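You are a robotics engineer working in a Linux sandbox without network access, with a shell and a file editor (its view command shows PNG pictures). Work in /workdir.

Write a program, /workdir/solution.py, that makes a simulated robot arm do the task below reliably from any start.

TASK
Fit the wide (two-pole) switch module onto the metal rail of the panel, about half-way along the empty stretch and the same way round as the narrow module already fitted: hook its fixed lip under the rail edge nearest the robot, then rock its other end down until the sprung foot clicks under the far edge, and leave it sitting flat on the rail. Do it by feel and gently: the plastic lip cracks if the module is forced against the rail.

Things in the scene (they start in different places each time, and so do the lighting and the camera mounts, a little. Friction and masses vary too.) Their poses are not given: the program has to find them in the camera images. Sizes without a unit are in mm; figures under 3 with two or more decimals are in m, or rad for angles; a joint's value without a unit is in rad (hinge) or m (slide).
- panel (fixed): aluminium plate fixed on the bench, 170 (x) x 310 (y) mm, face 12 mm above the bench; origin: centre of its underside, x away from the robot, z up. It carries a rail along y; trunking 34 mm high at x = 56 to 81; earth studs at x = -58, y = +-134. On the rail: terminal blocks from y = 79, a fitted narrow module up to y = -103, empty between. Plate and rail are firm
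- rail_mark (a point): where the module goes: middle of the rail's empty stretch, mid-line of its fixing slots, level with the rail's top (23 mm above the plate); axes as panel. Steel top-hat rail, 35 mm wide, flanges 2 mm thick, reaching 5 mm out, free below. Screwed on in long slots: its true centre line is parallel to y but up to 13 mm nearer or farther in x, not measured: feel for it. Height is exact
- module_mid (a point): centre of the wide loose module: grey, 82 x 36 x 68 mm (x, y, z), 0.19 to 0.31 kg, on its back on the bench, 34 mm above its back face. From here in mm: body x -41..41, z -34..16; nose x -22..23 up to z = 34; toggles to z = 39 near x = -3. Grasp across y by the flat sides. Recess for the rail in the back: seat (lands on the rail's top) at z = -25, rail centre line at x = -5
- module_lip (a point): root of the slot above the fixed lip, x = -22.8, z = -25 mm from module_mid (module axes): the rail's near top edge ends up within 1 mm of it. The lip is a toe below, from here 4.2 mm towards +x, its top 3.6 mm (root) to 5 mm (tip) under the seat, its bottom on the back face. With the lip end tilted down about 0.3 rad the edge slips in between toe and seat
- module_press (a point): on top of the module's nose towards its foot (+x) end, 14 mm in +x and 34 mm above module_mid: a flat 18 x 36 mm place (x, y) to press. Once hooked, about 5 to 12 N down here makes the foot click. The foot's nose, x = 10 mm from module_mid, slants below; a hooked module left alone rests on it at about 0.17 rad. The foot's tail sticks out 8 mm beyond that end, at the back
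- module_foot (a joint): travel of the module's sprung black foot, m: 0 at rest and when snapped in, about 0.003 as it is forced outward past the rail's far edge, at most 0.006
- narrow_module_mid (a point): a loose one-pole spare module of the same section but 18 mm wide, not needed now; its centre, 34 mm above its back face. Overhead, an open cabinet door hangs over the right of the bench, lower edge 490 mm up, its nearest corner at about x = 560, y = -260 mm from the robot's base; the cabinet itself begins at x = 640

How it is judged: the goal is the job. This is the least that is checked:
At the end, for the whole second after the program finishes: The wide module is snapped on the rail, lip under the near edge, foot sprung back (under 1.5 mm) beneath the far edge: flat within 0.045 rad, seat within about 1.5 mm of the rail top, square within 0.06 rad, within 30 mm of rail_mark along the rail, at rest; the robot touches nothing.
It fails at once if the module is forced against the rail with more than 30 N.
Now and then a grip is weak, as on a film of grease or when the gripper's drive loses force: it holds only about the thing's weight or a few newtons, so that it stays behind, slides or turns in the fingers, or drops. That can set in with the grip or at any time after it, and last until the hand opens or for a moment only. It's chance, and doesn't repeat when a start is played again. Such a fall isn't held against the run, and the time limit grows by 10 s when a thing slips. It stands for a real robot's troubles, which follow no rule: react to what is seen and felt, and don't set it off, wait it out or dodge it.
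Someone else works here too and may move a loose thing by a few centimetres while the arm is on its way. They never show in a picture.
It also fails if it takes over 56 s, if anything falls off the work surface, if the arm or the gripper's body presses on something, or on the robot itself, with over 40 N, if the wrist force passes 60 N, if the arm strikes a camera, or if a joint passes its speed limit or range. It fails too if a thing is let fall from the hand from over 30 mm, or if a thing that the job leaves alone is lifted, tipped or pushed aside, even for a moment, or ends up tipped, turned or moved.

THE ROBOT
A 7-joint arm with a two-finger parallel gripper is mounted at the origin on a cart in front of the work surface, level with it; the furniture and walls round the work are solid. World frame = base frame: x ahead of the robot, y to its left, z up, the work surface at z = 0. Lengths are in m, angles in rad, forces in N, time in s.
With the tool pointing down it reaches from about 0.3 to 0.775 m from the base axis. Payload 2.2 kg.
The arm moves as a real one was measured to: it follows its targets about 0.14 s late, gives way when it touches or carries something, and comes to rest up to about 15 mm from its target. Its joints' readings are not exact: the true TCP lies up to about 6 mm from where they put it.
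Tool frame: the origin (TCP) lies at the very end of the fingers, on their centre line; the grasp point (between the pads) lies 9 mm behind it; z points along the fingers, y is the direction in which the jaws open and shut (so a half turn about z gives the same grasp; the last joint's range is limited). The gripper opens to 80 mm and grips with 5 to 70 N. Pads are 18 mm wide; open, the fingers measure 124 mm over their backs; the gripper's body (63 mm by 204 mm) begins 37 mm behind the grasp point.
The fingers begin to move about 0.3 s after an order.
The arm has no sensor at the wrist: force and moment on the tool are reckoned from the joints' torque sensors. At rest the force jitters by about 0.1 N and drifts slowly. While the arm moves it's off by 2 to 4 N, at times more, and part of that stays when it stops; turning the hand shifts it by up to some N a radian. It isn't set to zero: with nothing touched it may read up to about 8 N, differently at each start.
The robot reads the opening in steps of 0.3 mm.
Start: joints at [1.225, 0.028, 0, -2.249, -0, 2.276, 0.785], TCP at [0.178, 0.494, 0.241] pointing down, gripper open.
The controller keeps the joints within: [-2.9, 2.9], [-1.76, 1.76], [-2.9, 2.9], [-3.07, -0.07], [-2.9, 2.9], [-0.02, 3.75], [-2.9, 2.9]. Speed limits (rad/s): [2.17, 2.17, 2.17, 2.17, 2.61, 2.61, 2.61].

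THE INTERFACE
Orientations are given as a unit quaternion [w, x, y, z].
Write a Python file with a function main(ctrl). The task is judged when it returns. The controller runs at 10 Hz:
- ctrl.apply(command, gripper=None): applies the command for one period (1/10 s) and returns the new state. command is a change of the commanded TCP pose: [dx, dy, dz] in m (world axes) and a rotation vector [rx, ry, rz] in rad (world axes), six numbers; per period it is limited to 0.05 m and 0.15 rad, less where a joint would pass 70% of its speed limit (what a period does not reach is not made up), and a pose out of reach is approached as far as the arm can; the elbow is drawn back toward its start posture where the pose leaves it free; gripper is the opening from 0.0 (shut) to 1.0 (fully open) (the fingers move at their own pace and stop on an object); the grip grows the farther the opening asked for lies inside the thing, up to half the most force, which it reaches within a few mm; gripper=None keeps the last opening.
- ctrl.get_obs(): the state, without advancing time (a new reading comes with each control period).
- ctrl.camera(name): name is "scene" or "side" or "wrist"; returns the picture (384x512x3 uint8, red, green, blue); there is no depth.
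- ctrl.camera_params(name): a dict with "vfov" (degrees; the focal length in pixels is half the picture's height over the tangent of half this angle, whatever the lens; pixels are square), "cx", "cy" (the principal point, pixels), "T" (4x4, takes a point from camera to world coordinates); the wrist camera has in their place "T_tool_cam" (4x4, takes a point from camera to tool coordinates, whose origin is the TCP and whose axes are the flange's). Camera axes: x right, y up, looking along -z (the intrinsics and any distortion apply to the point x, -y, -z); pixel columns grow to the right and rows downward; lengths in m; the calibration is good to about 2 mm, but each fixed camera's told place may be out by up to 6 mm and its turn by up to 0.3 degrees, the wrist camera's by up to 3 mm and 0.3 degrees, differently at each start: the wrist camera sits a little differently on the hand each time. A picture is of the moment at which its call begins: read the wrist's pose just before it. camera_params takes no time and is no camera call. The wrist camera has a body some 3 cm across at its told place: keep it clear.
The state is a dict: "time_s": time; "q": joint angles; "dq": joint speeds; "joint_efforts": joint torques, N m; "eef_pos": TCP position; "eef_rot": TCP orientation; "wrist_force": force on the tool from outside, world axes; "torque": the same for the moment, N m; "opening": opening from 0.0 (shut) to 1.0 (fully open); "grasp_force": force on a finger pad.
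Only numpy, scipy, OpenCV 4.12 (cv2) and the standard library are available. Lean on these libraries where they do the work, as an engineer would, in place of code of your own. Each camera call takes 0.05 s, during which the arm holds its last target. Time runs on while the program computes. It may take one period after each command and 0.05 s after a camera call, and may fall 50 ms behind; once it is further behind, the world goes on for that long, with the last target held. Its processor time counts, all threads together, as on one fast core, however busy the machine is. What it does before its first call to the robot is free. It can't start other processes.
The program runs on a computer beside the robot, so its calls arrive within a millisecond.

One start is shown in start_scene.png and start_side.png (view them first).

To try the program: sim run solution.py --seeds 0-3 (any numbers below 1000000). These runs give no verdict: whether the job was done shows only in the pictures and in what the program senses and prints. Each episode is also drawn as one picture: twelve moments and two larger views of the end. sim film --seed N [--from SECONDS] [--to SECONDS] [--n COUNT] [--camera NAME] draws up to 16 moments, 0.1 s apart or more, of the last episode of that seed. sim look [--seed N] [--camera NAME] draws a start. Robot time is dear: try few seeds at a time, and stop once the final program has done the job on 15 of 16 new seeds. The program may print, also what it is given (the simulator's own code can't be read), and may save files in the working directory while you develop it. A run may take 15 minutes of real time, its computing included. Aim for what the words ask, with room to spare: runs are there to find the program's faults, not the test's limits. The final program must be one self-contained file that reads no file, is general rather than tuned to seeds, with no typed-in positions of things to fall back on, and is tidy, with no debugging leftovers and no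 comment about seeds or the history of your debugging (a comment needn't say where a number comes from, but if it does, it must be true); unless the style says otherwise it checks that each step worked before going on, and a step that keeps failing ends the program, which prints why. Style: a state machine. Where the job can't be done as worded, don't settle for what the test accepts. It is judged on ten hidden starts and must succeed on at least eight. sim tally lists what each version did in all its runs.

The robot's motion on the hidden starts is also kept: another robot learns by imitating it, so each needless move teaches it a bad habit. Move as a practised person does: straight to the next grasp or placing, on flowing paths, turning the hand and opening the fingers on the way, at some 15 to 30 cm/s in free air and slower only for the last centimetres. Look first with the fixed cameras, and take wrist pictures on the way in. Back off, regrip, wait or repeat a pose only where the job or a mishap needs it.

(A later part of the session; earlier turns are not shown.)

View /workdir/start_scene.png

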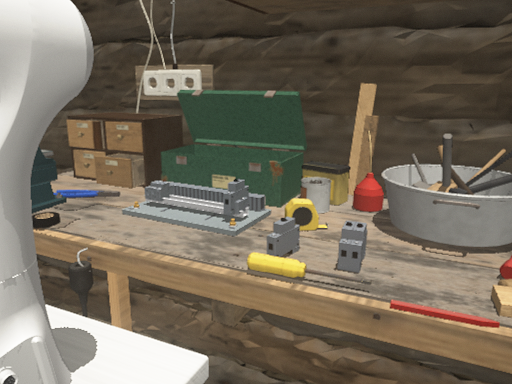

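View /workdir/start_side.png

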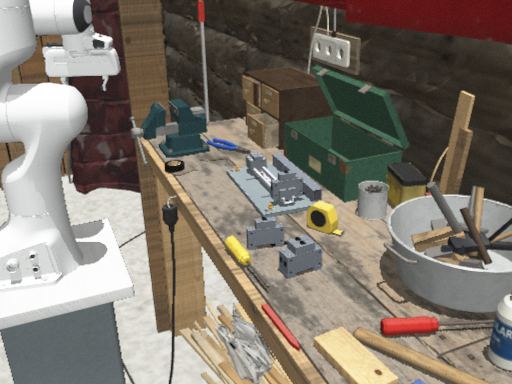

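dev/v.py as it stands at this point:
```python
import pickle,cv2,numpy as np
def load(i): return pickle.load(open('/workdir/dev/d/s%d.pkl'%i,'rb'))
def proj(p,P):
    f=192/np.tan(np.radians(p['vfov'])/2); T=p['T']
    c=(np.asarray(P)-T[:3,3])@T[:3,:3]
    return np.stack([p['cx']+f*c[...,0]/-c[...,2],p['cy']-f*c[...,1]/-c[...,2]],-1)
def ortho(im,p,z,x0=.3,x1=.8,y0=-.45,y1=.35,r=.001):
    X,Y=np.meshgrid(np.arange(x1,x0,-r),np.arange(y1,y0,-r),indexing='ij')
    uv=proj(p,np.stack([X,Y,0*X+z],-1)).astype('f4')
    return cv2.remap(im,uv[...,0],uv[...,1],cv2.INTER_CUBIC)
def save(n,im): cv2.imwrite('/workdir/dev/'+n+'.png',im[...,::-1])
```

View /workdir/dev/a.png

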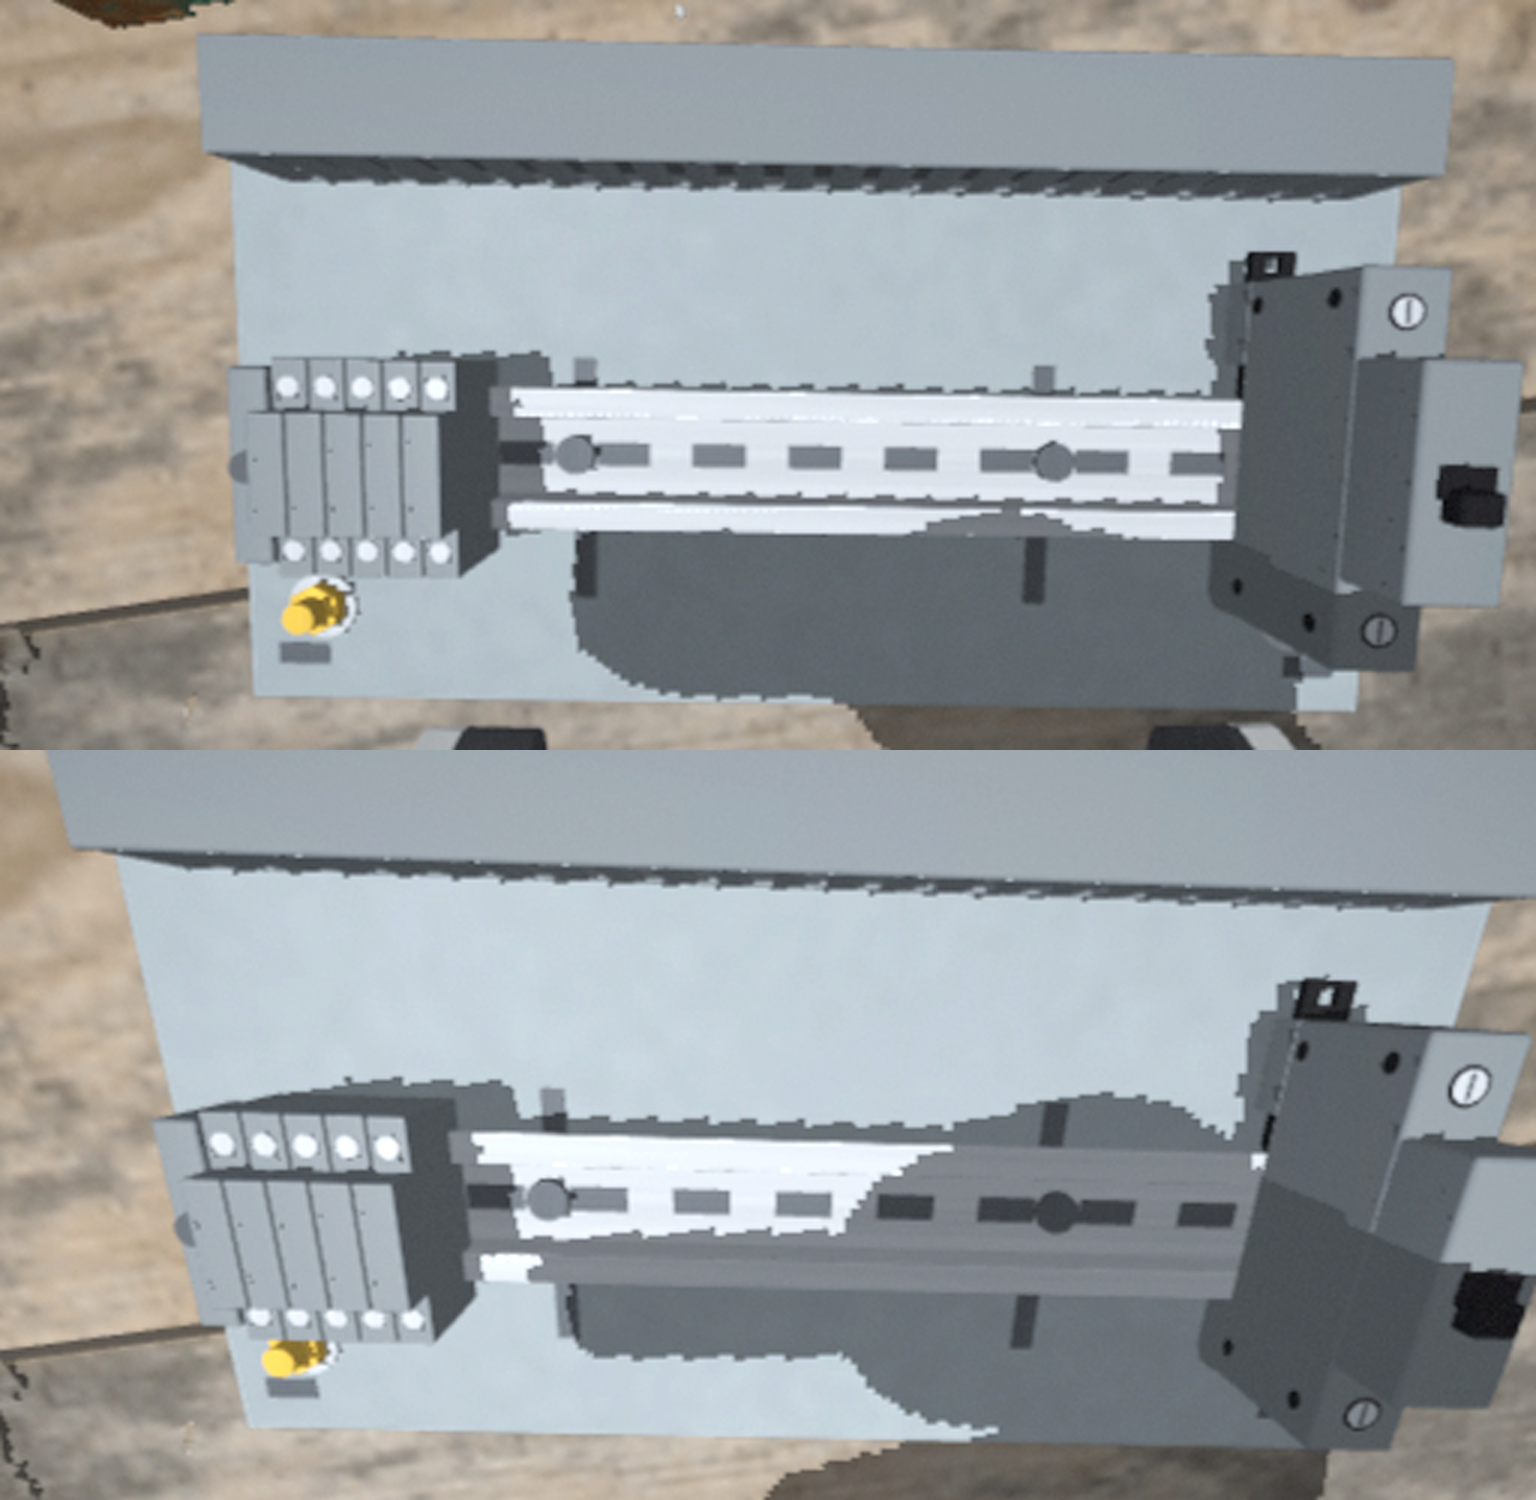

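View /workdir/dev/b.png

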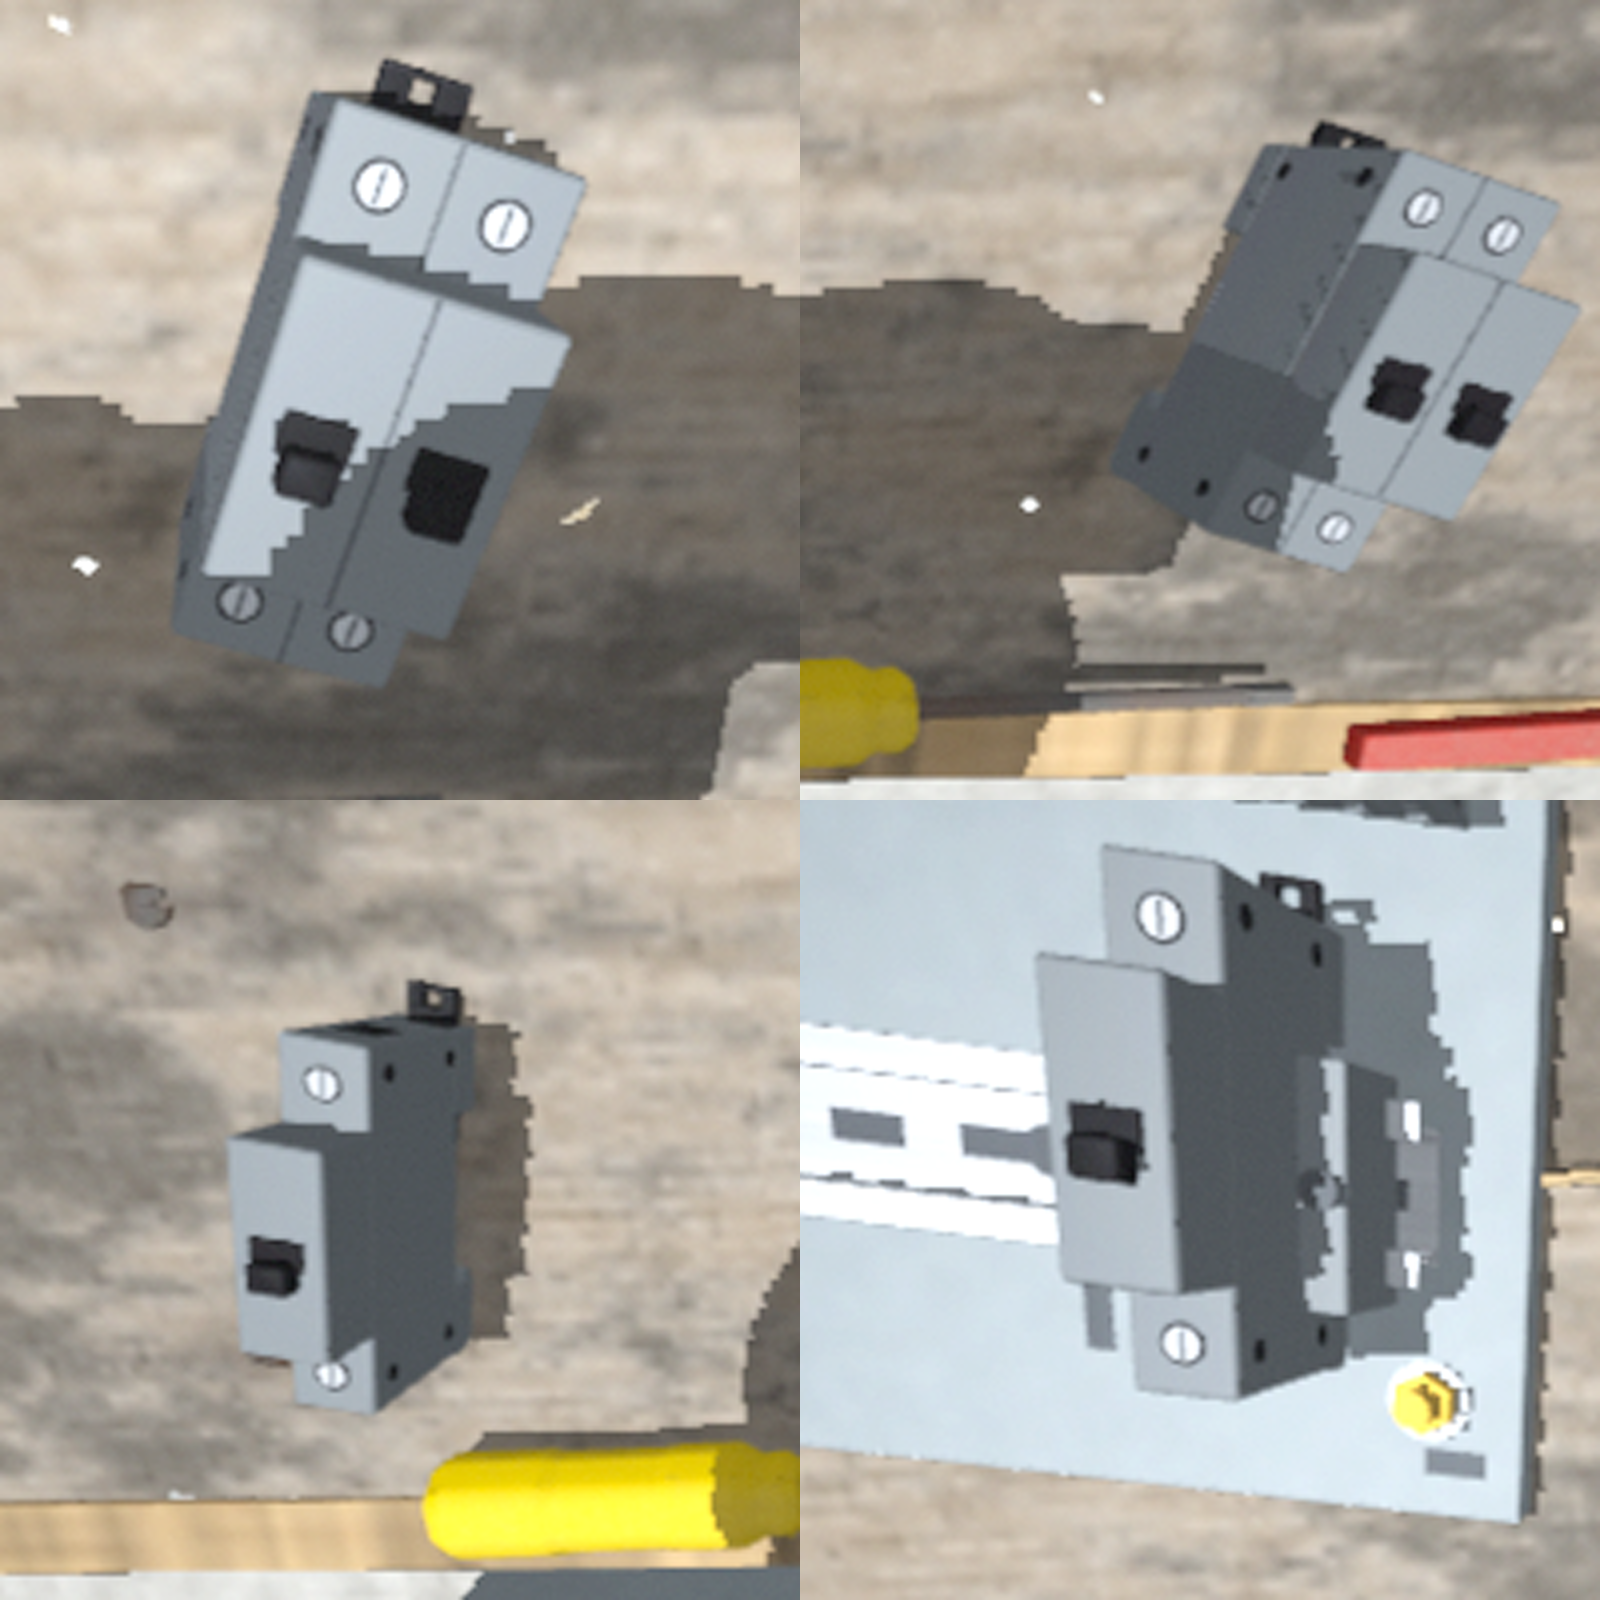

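```bash
cd /workdir/dev; python3 - <<'E'
from v import *
def ch(im):
    f=cv2.GaussianBlur(im.astype('f4'),(0,0),.6)+4
    c=np.log(f[...,2]/f[...,0])
    return cv2.applyColorMap(np.clip((c+.35)/.6*255,0,255).astype('u1'),cv2.COLORMAP_JET)[...,::-1]
log,pics,wp=pickle.load(open('d/e0.pkl','rb'))
rows=[np.hstack([ch(load(i*5+j)[n])[140:320,100:420] for j in range(5)]) for n in('scene','side') for i in range(2)]
rows.append(np.hstack([ch(pics[i][1]) for i in (4,10,14)]+[np.zeros((384,64,3),'u1')]))
save('a',np.vstack(rows))
E
```

View /workdir/dev/a.png

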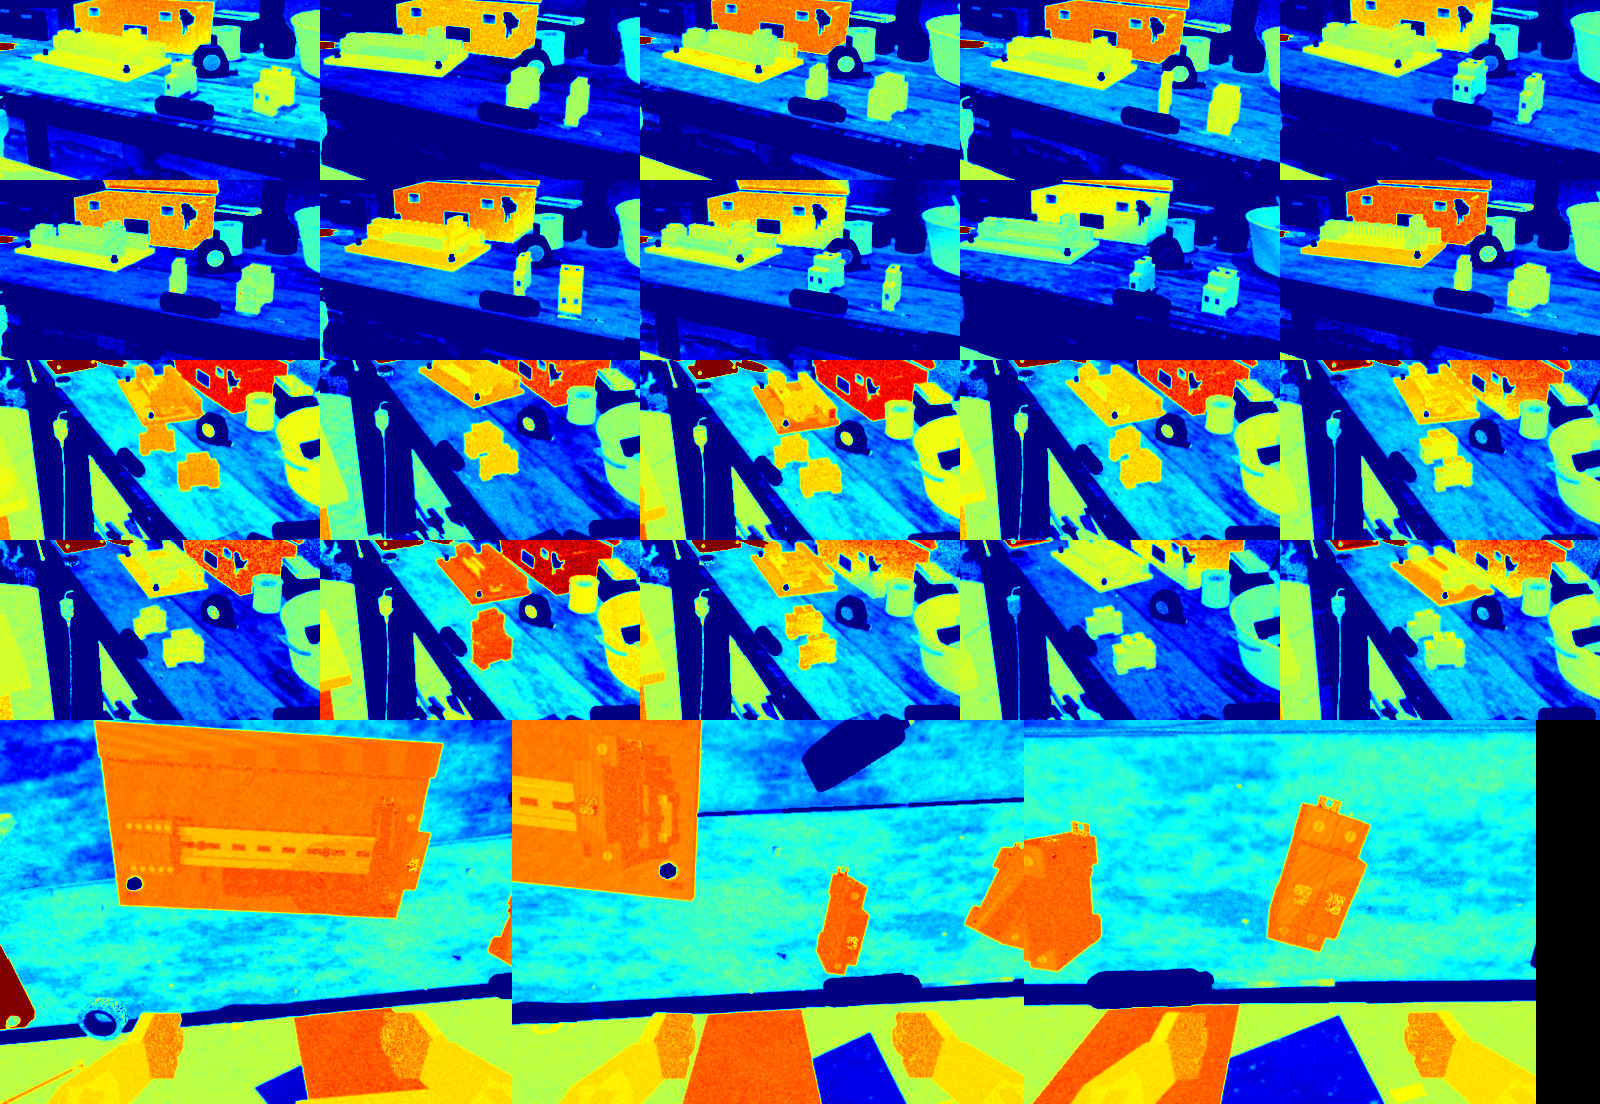

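```bash
cd /workdir/dev; cat > vis.py <<'E'
import cv2
import numpy as np
from scipy.spatial.transform import Rotation

cv2.setNumThreads(1)
MM = 1e-3

# ---------------------------------------------------------------- poses


def pose(xyz=(0, 0, 0), rotvec=(0, 0, 0)):
    T = np.eye(4)
    T[:3, :3] = cv2.Rodrigues(np.array(rotvec, float))[0]
    T[:3, 3] = xyz
    return T


def level_pose(xyz, yaw, tilt=0.0):
    """Pose with the given heading whose +x end is raised by tilt."""
    return pose(xyz, (0, 0, yaw)) @ pose(rotvec=(0, -tilt, 0))


def inv(T):
    return np.linalg.inv(T)


def move(T, points):
    return np.asarray(points) @ T[:3, :3].T + T[:3, 3]


def turn_between(A, B):
    """World rotation vector that takes the axes of A to those of B."""
    return Rotation.from_matrix(B[:3, :3] @ A[:3, :3].T).as_rotvec()


def heading(T):
    return np.arctan2(T[1, 0], T[0, 0])


def wrap(angle):
    return (angle + np.pi) % (2 * np.pi) - np.pi


# ---------------------------------------------------------------- shapes

class Shape:
    """Solid boxes (x0, x1, y0, y1, z0, z1) and further lines on them, given in mm, with points along all edges."""

    def __init__(self, boxes, lines=(), spacing=4.0):
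        boxes = np.array(boxes, float).reshape(-1, 3, 2)
        self.low, self.high = boxes[..., 0] * MM, boxes[..., 1] * MM
        bits = np.array([[i >> 2 & 1, i >> 1 & 1, i & 1] for i in range(8)])
        corners = boxes[:, np.arange(3), bits]
        self.corners = corners * MM
        pairs = [(i, i | bit) for i in range(8) for bit in (1, 2, 4) if not i & bit]
        edges = [(c[i], c[j]) for c in corners for i, j in pairs]
        points, tangents = [], []
        for a, b in edges + [np.array(line, float) for line in lines]:
            length = np.linalg.norm(b - a)
            n = max(1, round(length / spacing))
            points.append(a + (b - a) * (np.arange(n)[:, None] + 0.5) / n)
            tangents.append(np.tile((b - a) / length, (n, 1)))
        points, tangents = np.vstack(points) * MM, np.vstack(tangents)
        keep = self._not_seams(points)
        self.points, self.tangents = points[keep], tangents[keep]

    def _not_seams(self, points):
        """Drops edge points at which two boxes join flush or one lies inside another."""
        around = points[:, None] + 0.2 * MM * np.array([[i, j, k] for i in (-1, 1) for j in (-1, 1) for k in (-1, 1)])
        inside = ((around[:, :, None] > self.low) & (around[:, :, None] < self.high)).all(-1)
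        filled = inside.any(-1).sum(-1)
        boxes_met = inside.any(1).sum(-1)
        return (filled < 8) & ~((filled == 4) & (boxes_met > 1))

    def hides(self, eye, points):
        """Which of the points lie behind or in this shape, seen from eye (all in the shape's axes)."""
        ray = (points - eye)[:, None] + 1e-12
        a, b = (self.low + 0.2 * MM - eye) / ray, (self.high - 0.2 * MM - eye) / ray
        enter, leave = np.minimum(a, b).max(-1), np.maximum(a, b).min(-1)
        return ((enter < leave) & (enter < 1) & (leave > 0)).any(-1)


def outline(corners):
    return list(zip(corners, np.roll(corners, 1, axis=0)))


def module_boxes(half_width):
    w = half_width
    return [(-41, 41, -w, w, -25, 16), (-22, 23, -w, w, 16, 34), (-41, -22.8, -w, w, -34, -25), (20, 41, -w, w, -34, -25)]


WIDE = Shape(module_boxes(18))
NARROW = Shape(module_boxes(9))
PANEL = Shape([(-85, 85, -155, 155, 0, 12), (56, 81, -150, 150, 12, 46)], spacing=8)
PANEL_BULK = Shape([(-85, 85, -155, 155, 0, 12), (56, 81, -150, 150, 12, 46), (-45, 35, -121, -103, 12, 76), (-30, 20, 79, 120, 12, 65)], spacing=50)


# ---------------------------------------------------------------- pictures

BENCH_X, BENCH_Y = np.arange(0.36, 0.78, 0.005), np.arange(-0.46, 0.46, 0.005)
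BENCH = np.stack(np.meshgrid(BENCH_X, BENCH_Y, [0.0], indexing="ij"), -1)[:, :, 0]


def sample(image, pixels):
    pixels = pixels.astype(np.float32)
    return cv2.remap(image, pixels[..., 0], pixels[..., 1], cv2.INTER_LINEAR, borderMode=cv2.BORDER_REPLICATE)


class View:
    """A picture with its camera pose. Grey things are told from the wooden bench by the ratio of blue to red, which shadows leave alone."""

    def __init__(self, image, params, camera_pose):
        self.pose = camera_pose
        self.eye = camera_pose[:3, 3]
        self.size = np.array(image.shape[1::-1])
        self.focal = image.shape[0] / 2 / np.tan(np.radians(params["vfov"]) / 2)
        self.centre = np.array([params["cx"], params["cy"]])
        red, green, blue = cv2.split(cv2.log(cv2.GaussianBlur(image.astype(np.float32), (3, 3), 0.6) + 6))
        self.light = green
        self.cool = blue - red
        pixels = self.project(BENCH[:60:3, ::3].reshape(-1, 3))
        pixels = pixels[self.shows(pixels)]
        wood = np.percentile(sample(self.cool, pixels[None]), 30) if len(pixels) else 0.0
        neutral = (green - (red + blue) / 2 < 0.12) & (self.cool < wood + 0.6)
        self.grey = np.clip((self.cool - np.float32(wood) - 0.07) / 0.12, 0, 1) * neutral

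    def project(self, points):
        p = (points - self.eye) @ self.pose[:3, :3]
        depth = np.maximum(-p[..., 2:], 1e-3)
        return self.centre + self.focal * p[..., :2] * (1, -1) / depth

    def shows(self, pixels, margin=2):
        return ((pixels > margin) & (pixels < self.size - 1 - margin)).all(-1)

    def pixels_per_metre(self, point):
        return self.focal / np.linalg.norm(point - self.eye)


def match_silhouette(views, shape, guesses, reach, pixel=2.5 * MM):
    """Slides each guessed pose over the bench by up to reach; returns the best (contrast, pose): grey inside the outline less grey around it."""
    steps = np.arange(-reach, reach + 1e-6, pixel)
    shifts = np.stack(np.meshgrid(steps, steps, [0.0]), -1)[:, :, 0]
    middle = guesses[0][:3, 3]
    radius = np.linalg.norm(shape.corners, axis=-1).max()
    scores = np.zeros((len(guesses),) + shifts.shape[:2])
    for view in views:
        zoom = min(1.0, 1 / (pixel * view.pixels_per_metre(middle)))
        centre = view.project(middle)
        offsets = (view.project(middle + shifts) - centre) * zoom
        half = int(1.2 * radius * view.pixels_per_metre(middle) * zoom) + 4
        slack = min(int(np.abs(offsets).max()) + 1, 60)
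        warp = np.c_[np.eye(2) * zoom, half + slack - centre * zoom]
        crop = cv2.warpAffine(view.grey, warp, (2 * (half + slack) + 1,) * 2, borderValue=0.5)
        for score, T in zip(scores, guesses):
            mask = np.zeros((2 * half + 1,) * 2, np.uint8)
            for box in (view.project(move(T, shape.corners)) - centre) * zoom + half:
                cv2.fillConvexPoly(mask, cv2.convexHull(np.int32(box * 16)), 1, shift=4)
            ring = cv2.dilate(mask, np.ones((5, 5), np.uint8)) - mask
            rim = mask - cv2.erode(mask, np.ones((5, 5), np.uint8))
            template = np.float32((mask / max(mask.sum(), 1) + rim / max(rim.sum(), 1)) / 2 - ring / max(ring.sum(), 1))
            score += sample(cv2.matchTemplate(crop, template, cv2.TM_CCORR), offsets + slack) / len(views)
    best = np.unravel_index(scores.argmax(), scores.shape)
    return scores[best], pose(shifts[best[1:]]) @ guesses[best[0]]


def grey_in_all(views, heights):
    """Map over the bench of the places that look grey at these heights from every camera."""
    return np.mean([np.min([sample(v.grey, v.project(BENCH + (0, 0, z))) for v in views], 0) for z in heights], 0)


def find_panel(views):
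    filled = cv2.blur(grey_in_all(views, (0.006,)) - grey_in_all(views, (0.09,)), (55, 29))
    spot = BENCH[np.unravel_index(filled.argmax(), filled.shape)]
    score, T = match_silhouette(views, PANEL_BULK, [level_pose(spot, a) for a in np.arange(-0.6, 0.61, 0.1)], 0.05, 5 * MM)
    return match_silhouette(views, PANEL_BULK, [T @ level_pose((0, 0, 0), a) for a in np.arange(-0.06, 0.07, 0.03)], 0.01)


def find_loose_modules(views, panel):
    standing = cv2.blur(grey_in_all(views, (0.012, 0.028, 0.044)) - grey_in_all(views, (0.085,)), (5, 11))
    on_panel = (np.abs(move(inv(panel), BENCH)[..., :2]) < (0.1, 0.17)).all(-1)
    standing[on_panel] = 0
    found = []
    for _ in range(4):
        at = np.unravel_index(standing.argmax(), standing.shape)
        if standing[at] < 0.25:
            break
        guesses = [level_pose(BENCH[at] + (0, 0, 0.034), a) for a in np.arange(-1.5, 1.6, 0.25)]
        found.append([match_silhouette(views, shape, guesses, 0.025) for shape in (WIDE, NARROW)]+[standing[at]])
        standing[np.linalg.norm(BENCH - BENCH[at], axis=-1) < 0.06] = 0
    return found
E
cat >> v.py <<'E'
def draw(im,view,shape,T,k=1,col=(255,0,0),org=(0,0)):
    import vis
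    vis_=~shape.hides(vis.move(vis.inv(T),view.eye),shape.points)
    for u in view.project(vis.move(T,shape.points[vis_])):
        cv2.circle(im,tuple(np.int32((u-org+.5)*k-.5).tolist()),1,col,-1)
def big(im,k): return cv2.resize(im,None,fx=k,fy=k,interpolation=cv2.INTER_CUBIC)
def tool(o):
    from scipy.spatial.transform import Rotation as R
    T=np.eye(4);T[:3,:3]=R.from_quat(o['eef_rot'],scalar_first=True).as_matrix();T[:3,3]=o['eef_pos'];return T
np.set_printoptions(precision=3,suppress=True,linewidth=200)
E
cat > t1.py <<'E'
from v import *
from vis import *
import time
rows=[]
for i in range(14):
    d=load(i); t=time.process_time()
    vs=[View(d[n],d[n+'_p'],d[n+'_p']['T']) for n in('scene','side')]
    s,P=find_panel(vs); t1=time.process_time()
    F=find_loose_modules(vs,P)
    print(i,'%.2f'%s,P[:2,3],'%.2f'%heading(P),'t %.3f %.3f'%(t1-t,time.process_time()-t1))
    for w,n,h in F: print('    %.2f wide %.2f'%(h,w[0]),w[1][:2,3],'%.2f'%heading(w[1]),' narrow %.2f'%n[0],n[1][:2,3],'%.2f'%heading(n[1]))
    if i<4:
        r=[]
        for v,n in zip(vs,('scene','side')):
            im=big(d[n][120:310,90:420],2.5); draw(im,v,PANEL,P,2.5,org=(90,120))
            for w,nn,h in F:
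                if w[0]>nn[0]: draw(im,v,WIDE,w[1],2.5,org=(90,120))
                else: draw(im,v,NARROW,nn[1],2.5,(0,255,0),org=(90,120))
            r.append(im)
        rows.append(np.hstack(r))
save('a',np.vstack(rows))
E
OMP_NUM_THREADS=1 python3 t1.py
```

View /workdir/dev/a.png

```text
0 0.55 [0.595 0.17 ] -0.17 t 0.043 0.122
    0.84 wide 0.63 [ 0.475 -0.28 ] -0.25  narrow 0.58 [ 0.475 -0.28 ] -0.50
    0.83 wide 0.32 [0.603 0.025] 0.00  narrow 0.36 [0.603 0.018] 0.00
    0.52 wide 0.19 [ 0.65  -0.412] -1.25  narrow 0.16 [ 0.65  -0.375] 1.25
    0.47 wide 0.19 [ 0.66  -0.448] -1.00  narrow 0.14 [ 0.66 -0.44] -1.25
1 0.66 [0.59  0.235] 0.16 t 0.042 0.128
    1.00 wide 0.52 [ 0.465 -0.147] 0.00  narrow 0.51 [ 0.465 -0.145] -0.25
    1.00 wide 0.43 [ 0.453 -0.237] 0.00  narrow 0.62 [ 0.455 -0.245] 0.00
    0.89 wide 0.28 [ 0.66 -0.44] -1.00  narrow 0.22 [ 0.66  -0.435] -1.25
    0.87 wide 0.26 [ 0.658 -0.412] -1.50  narrow 0.22 [ 0.66  -0.375] 1.25
2 0.61 [0.583 0.178] -0.13 t 0.042 0.127
    0.87 wide 0.56 [ 0.46  -0.242] -0.25  narrow 0.51 [ 0.46  -0.242] -0.25
    0.84 wide 0.25 [0.555 0.028] -0.25  narrow 0.30 [0.573 0.025] 0.00
    0.82 wide 0.39 [ 0.453 -0.11 ] 0.50  narrow 0.51 [ 0.453 -0.11 ] 0.25
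    0.61 wide 0.24 [ 0.66  -0.397] -1.50  narrow 0.19 [ 0.66  -0.367] 1.25
3 0.59 [0.573 0.16 ] 0.00 t 0.041 0.126
    1.00 wide 0.59 [ 0.458 -0.25 ] 0.00  narrow 0.53 [ 0.46 -0.25] -0.25
    0.77 wide 0.30 [ 0.475 -0.147] 0.25  narrow 0.45 [ 0.473 -0.14 ] 0.25
    0.70 wide 0.22 [ 0.66 -0.4 ] 1.50  narrow 0.18 [ 0.655 -0.38 ] 1.25
    0.69 wide 0.21 [ 0.67  -0.438] -1.25  narrow 0.17 [ 0.67  -0.438] -1.00
4 0.67 [0.605 0.19 ] -0.14 t 0.040 0.123
    0.88 wide 0.42 [ 0.455 -0.24 ] 0.25  narrow 0.61 [ 0.455 -0.242] 0.00
    0.78 wide 0.30 [0.578 0.043] -0.25  narrow 0.28 [0.603 0.04 ] 0.00
    0.76 wide 0.24 [ 0.66  -0.445] -1.00  narrow 0.19 [ 0.668 -0.445] -1.25
    0.75 wide 0.51 [ 0.478 -0.122] 0.00  narrow 0.48 [ 0.48 -0.12] -0.25
5 0.65 [0.605 0.225] -0.07 t 0.039 0.121
    1.00 wide 0.66 [ 0.458 -0.232] 0.00  narrow 0.58 [ 0.458 -0.232] -0.25
    0.85 wide 0.24 [ 0.675 -0.435] -1.25  narrow 0.19 [ 0.705 -0.458] 0.25
    0.85 wide 0.41 [ 0.433 -0.097] 0.50  narrow 0.58 [ 0.438 -0.102] 0.25
    0.84 wide 0.24 [ 0.685 -0.402] 0.25  narrow 0.21 [ 0.658 -0.37 ] 1.25
6 0.71 [0.603 0.188] -0.04 t 0.039 0.124
    0.97 wide 0.24 [ 0.685 -0.448] -1.00  narrow 0.20 [ 0.71  -0.455] 0.25
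    0.95 wide 0.26 [ 0.66  -0.397] -1.50  narrow 0.23 [ 0.663 -0.367] 1.25
    0.95 wide 0.59 [ 0.443 -0.23 ] 0.25  narrow 0.49 [ 0.443 -0.23 ] 0.00
    0.84 wide 0.30 [0.62 0.04] 0.00  narrow 0.33 [0.62 0.03] 0.00
7 0.63 [0.59  0.235] -0.07 t 0.040 0.118
    0.92 wide 0.32 [0.605 0.085] 0.25  narrow 0.33 [0.605 0.083] 0.00
    0.77 wide 0.36 [ 0.443 -0.25 ] 0.25  narrow 0.50 [ 0.445 -0.255] 0.00
    0.63 wide 0.15 [ 0.728 -0.473] 1.50  narrow 0.13 [ 0.73  -0.475] 1.00
    0.61 wide 0.49 [ 0.47  -0.125] -0.25  narrow 0.44 [ 0.47  -0.125] -0.25
8 0.57 [0.585 0.238] 0.10 t 0.041 0.120
    0.87 wide 0.51 [ 0.448 -0.272] -0.25  narrow 0.47 [ 0.448 -0.272] -0.25
    0.63 wide 0.27 [0.59  0.085] 0.25  narrow 0.27 [0.59  0.085] 0.00
    0.56 wide 0.21 [0.505 0.28 ] -1.25  narrow 0.25 [0.505 0.233] -1.50
    0.52 wide 0.15 [0.675 0.183] 0.25  narrow 0.15 [0.693 0.193] 0.00
9 0.60 [0.6   0.178] 0.10 t 0.038 0.124
    0.87 wide 0.24 [ 0.665 -0.45 ] -1.00  narrow 0.19 [ 0.665 -0.473] -0.75
    0.80 wide 0.22 [ 0.68  -0.405] 0.25  narrow 0.18 [ 0.65 -0.37] 1.25
    0.80 wide 0.60 [ 0.433 -0.24 ] -0.25  narrow 0.53 [ 0.433 -0.24 ] -0.50
    0.78 wide 0.28 [0.608 0.025] 0.25  narrow 0.30 [0.603 0.02 ] 0.00
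10 0.55 [0.613 0.173] -0.10 t 0.043 0.129
    0.95 wide 0.24 [ 0.69  -0.465] -0.75  narrow 0.20 [ 0.685 -0.473] -0.75
    0.89 wide 0.23 [ 0.66  -0.395] -1.50  narrow 0.21 [ 0.66 -0.36] 1.25
    0.89 wide 0.29 [0.625 0.025] 0.00  narrow 0.32 [0.625 0.018] 0.00
    0.78 wide 0.35 [ 0.458 -0.105] 0.00  narrow 0.38 [ 0.458 -0.102] -0.25
11 0.52 [0.575 0.2  ] -0.16 t 0.043 0.131
    1.00 wide 0.58 [ 0.485 -0.117] 0.00  narrow 0.51 [ 0.483 -0.117] -0.25
    0.93 wide 0.26 [0.585 0.048] 0.25  narrow 0.26 [0.585 0.038] 0.25
    0.89 wide 0.19 [ 0.685 -0.455] 0.00  narrow 0.17 [ 0.695 -0.458] 0.25
    0.88 wide 0.24 [ 0.665 -0.395] -1.50  narrow 0.20 [ 0.67  -0.387] -0.50
12 0.62 [0.575 0.235] -0.10 t 0.041 0.132
    1.00 wide 0.62 [ 0.473 -0.11 ] 0.00  narrow 0.60 [ 0.475 -0.107] 0.00
    0.97 wide 0.46 [ 0.435 -0.275] 0.00  narrow 0.69 [ 0.435 -0.265] 0.00
    0.91 wide 0.25 [ 0.67  -0.445] -1.00  narrow 0.20 [ 0.67  -0.438] -1.50
    0.89 wide 0.26 [ 0.65  -0.407] -1.25  narrow 0.22 [ 0.653 -0.367] 1.25
13 0.64 [0.608 0.233] -0.07 t 0.042 0.127
    1.00 wide 0.73 [ 0.48  -0.102] 0.25  narrow 0.68 [ 0.48  -0.102] 0.00
    1.00 wide 0.49 [ 0.438 -0.265] 0.00  narrow 0.73 [ 0.438 -0.257] 0.00
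    0.88 wide 0.30 [0.583 0.073] -0.50  narrow 0.31 [0.58  0.073] -0.50
    0.87 wide 0.24 [ 0.67 -0.45] -1.00  narrow 0.18 [ 0.67  -0.458] -1.00
```

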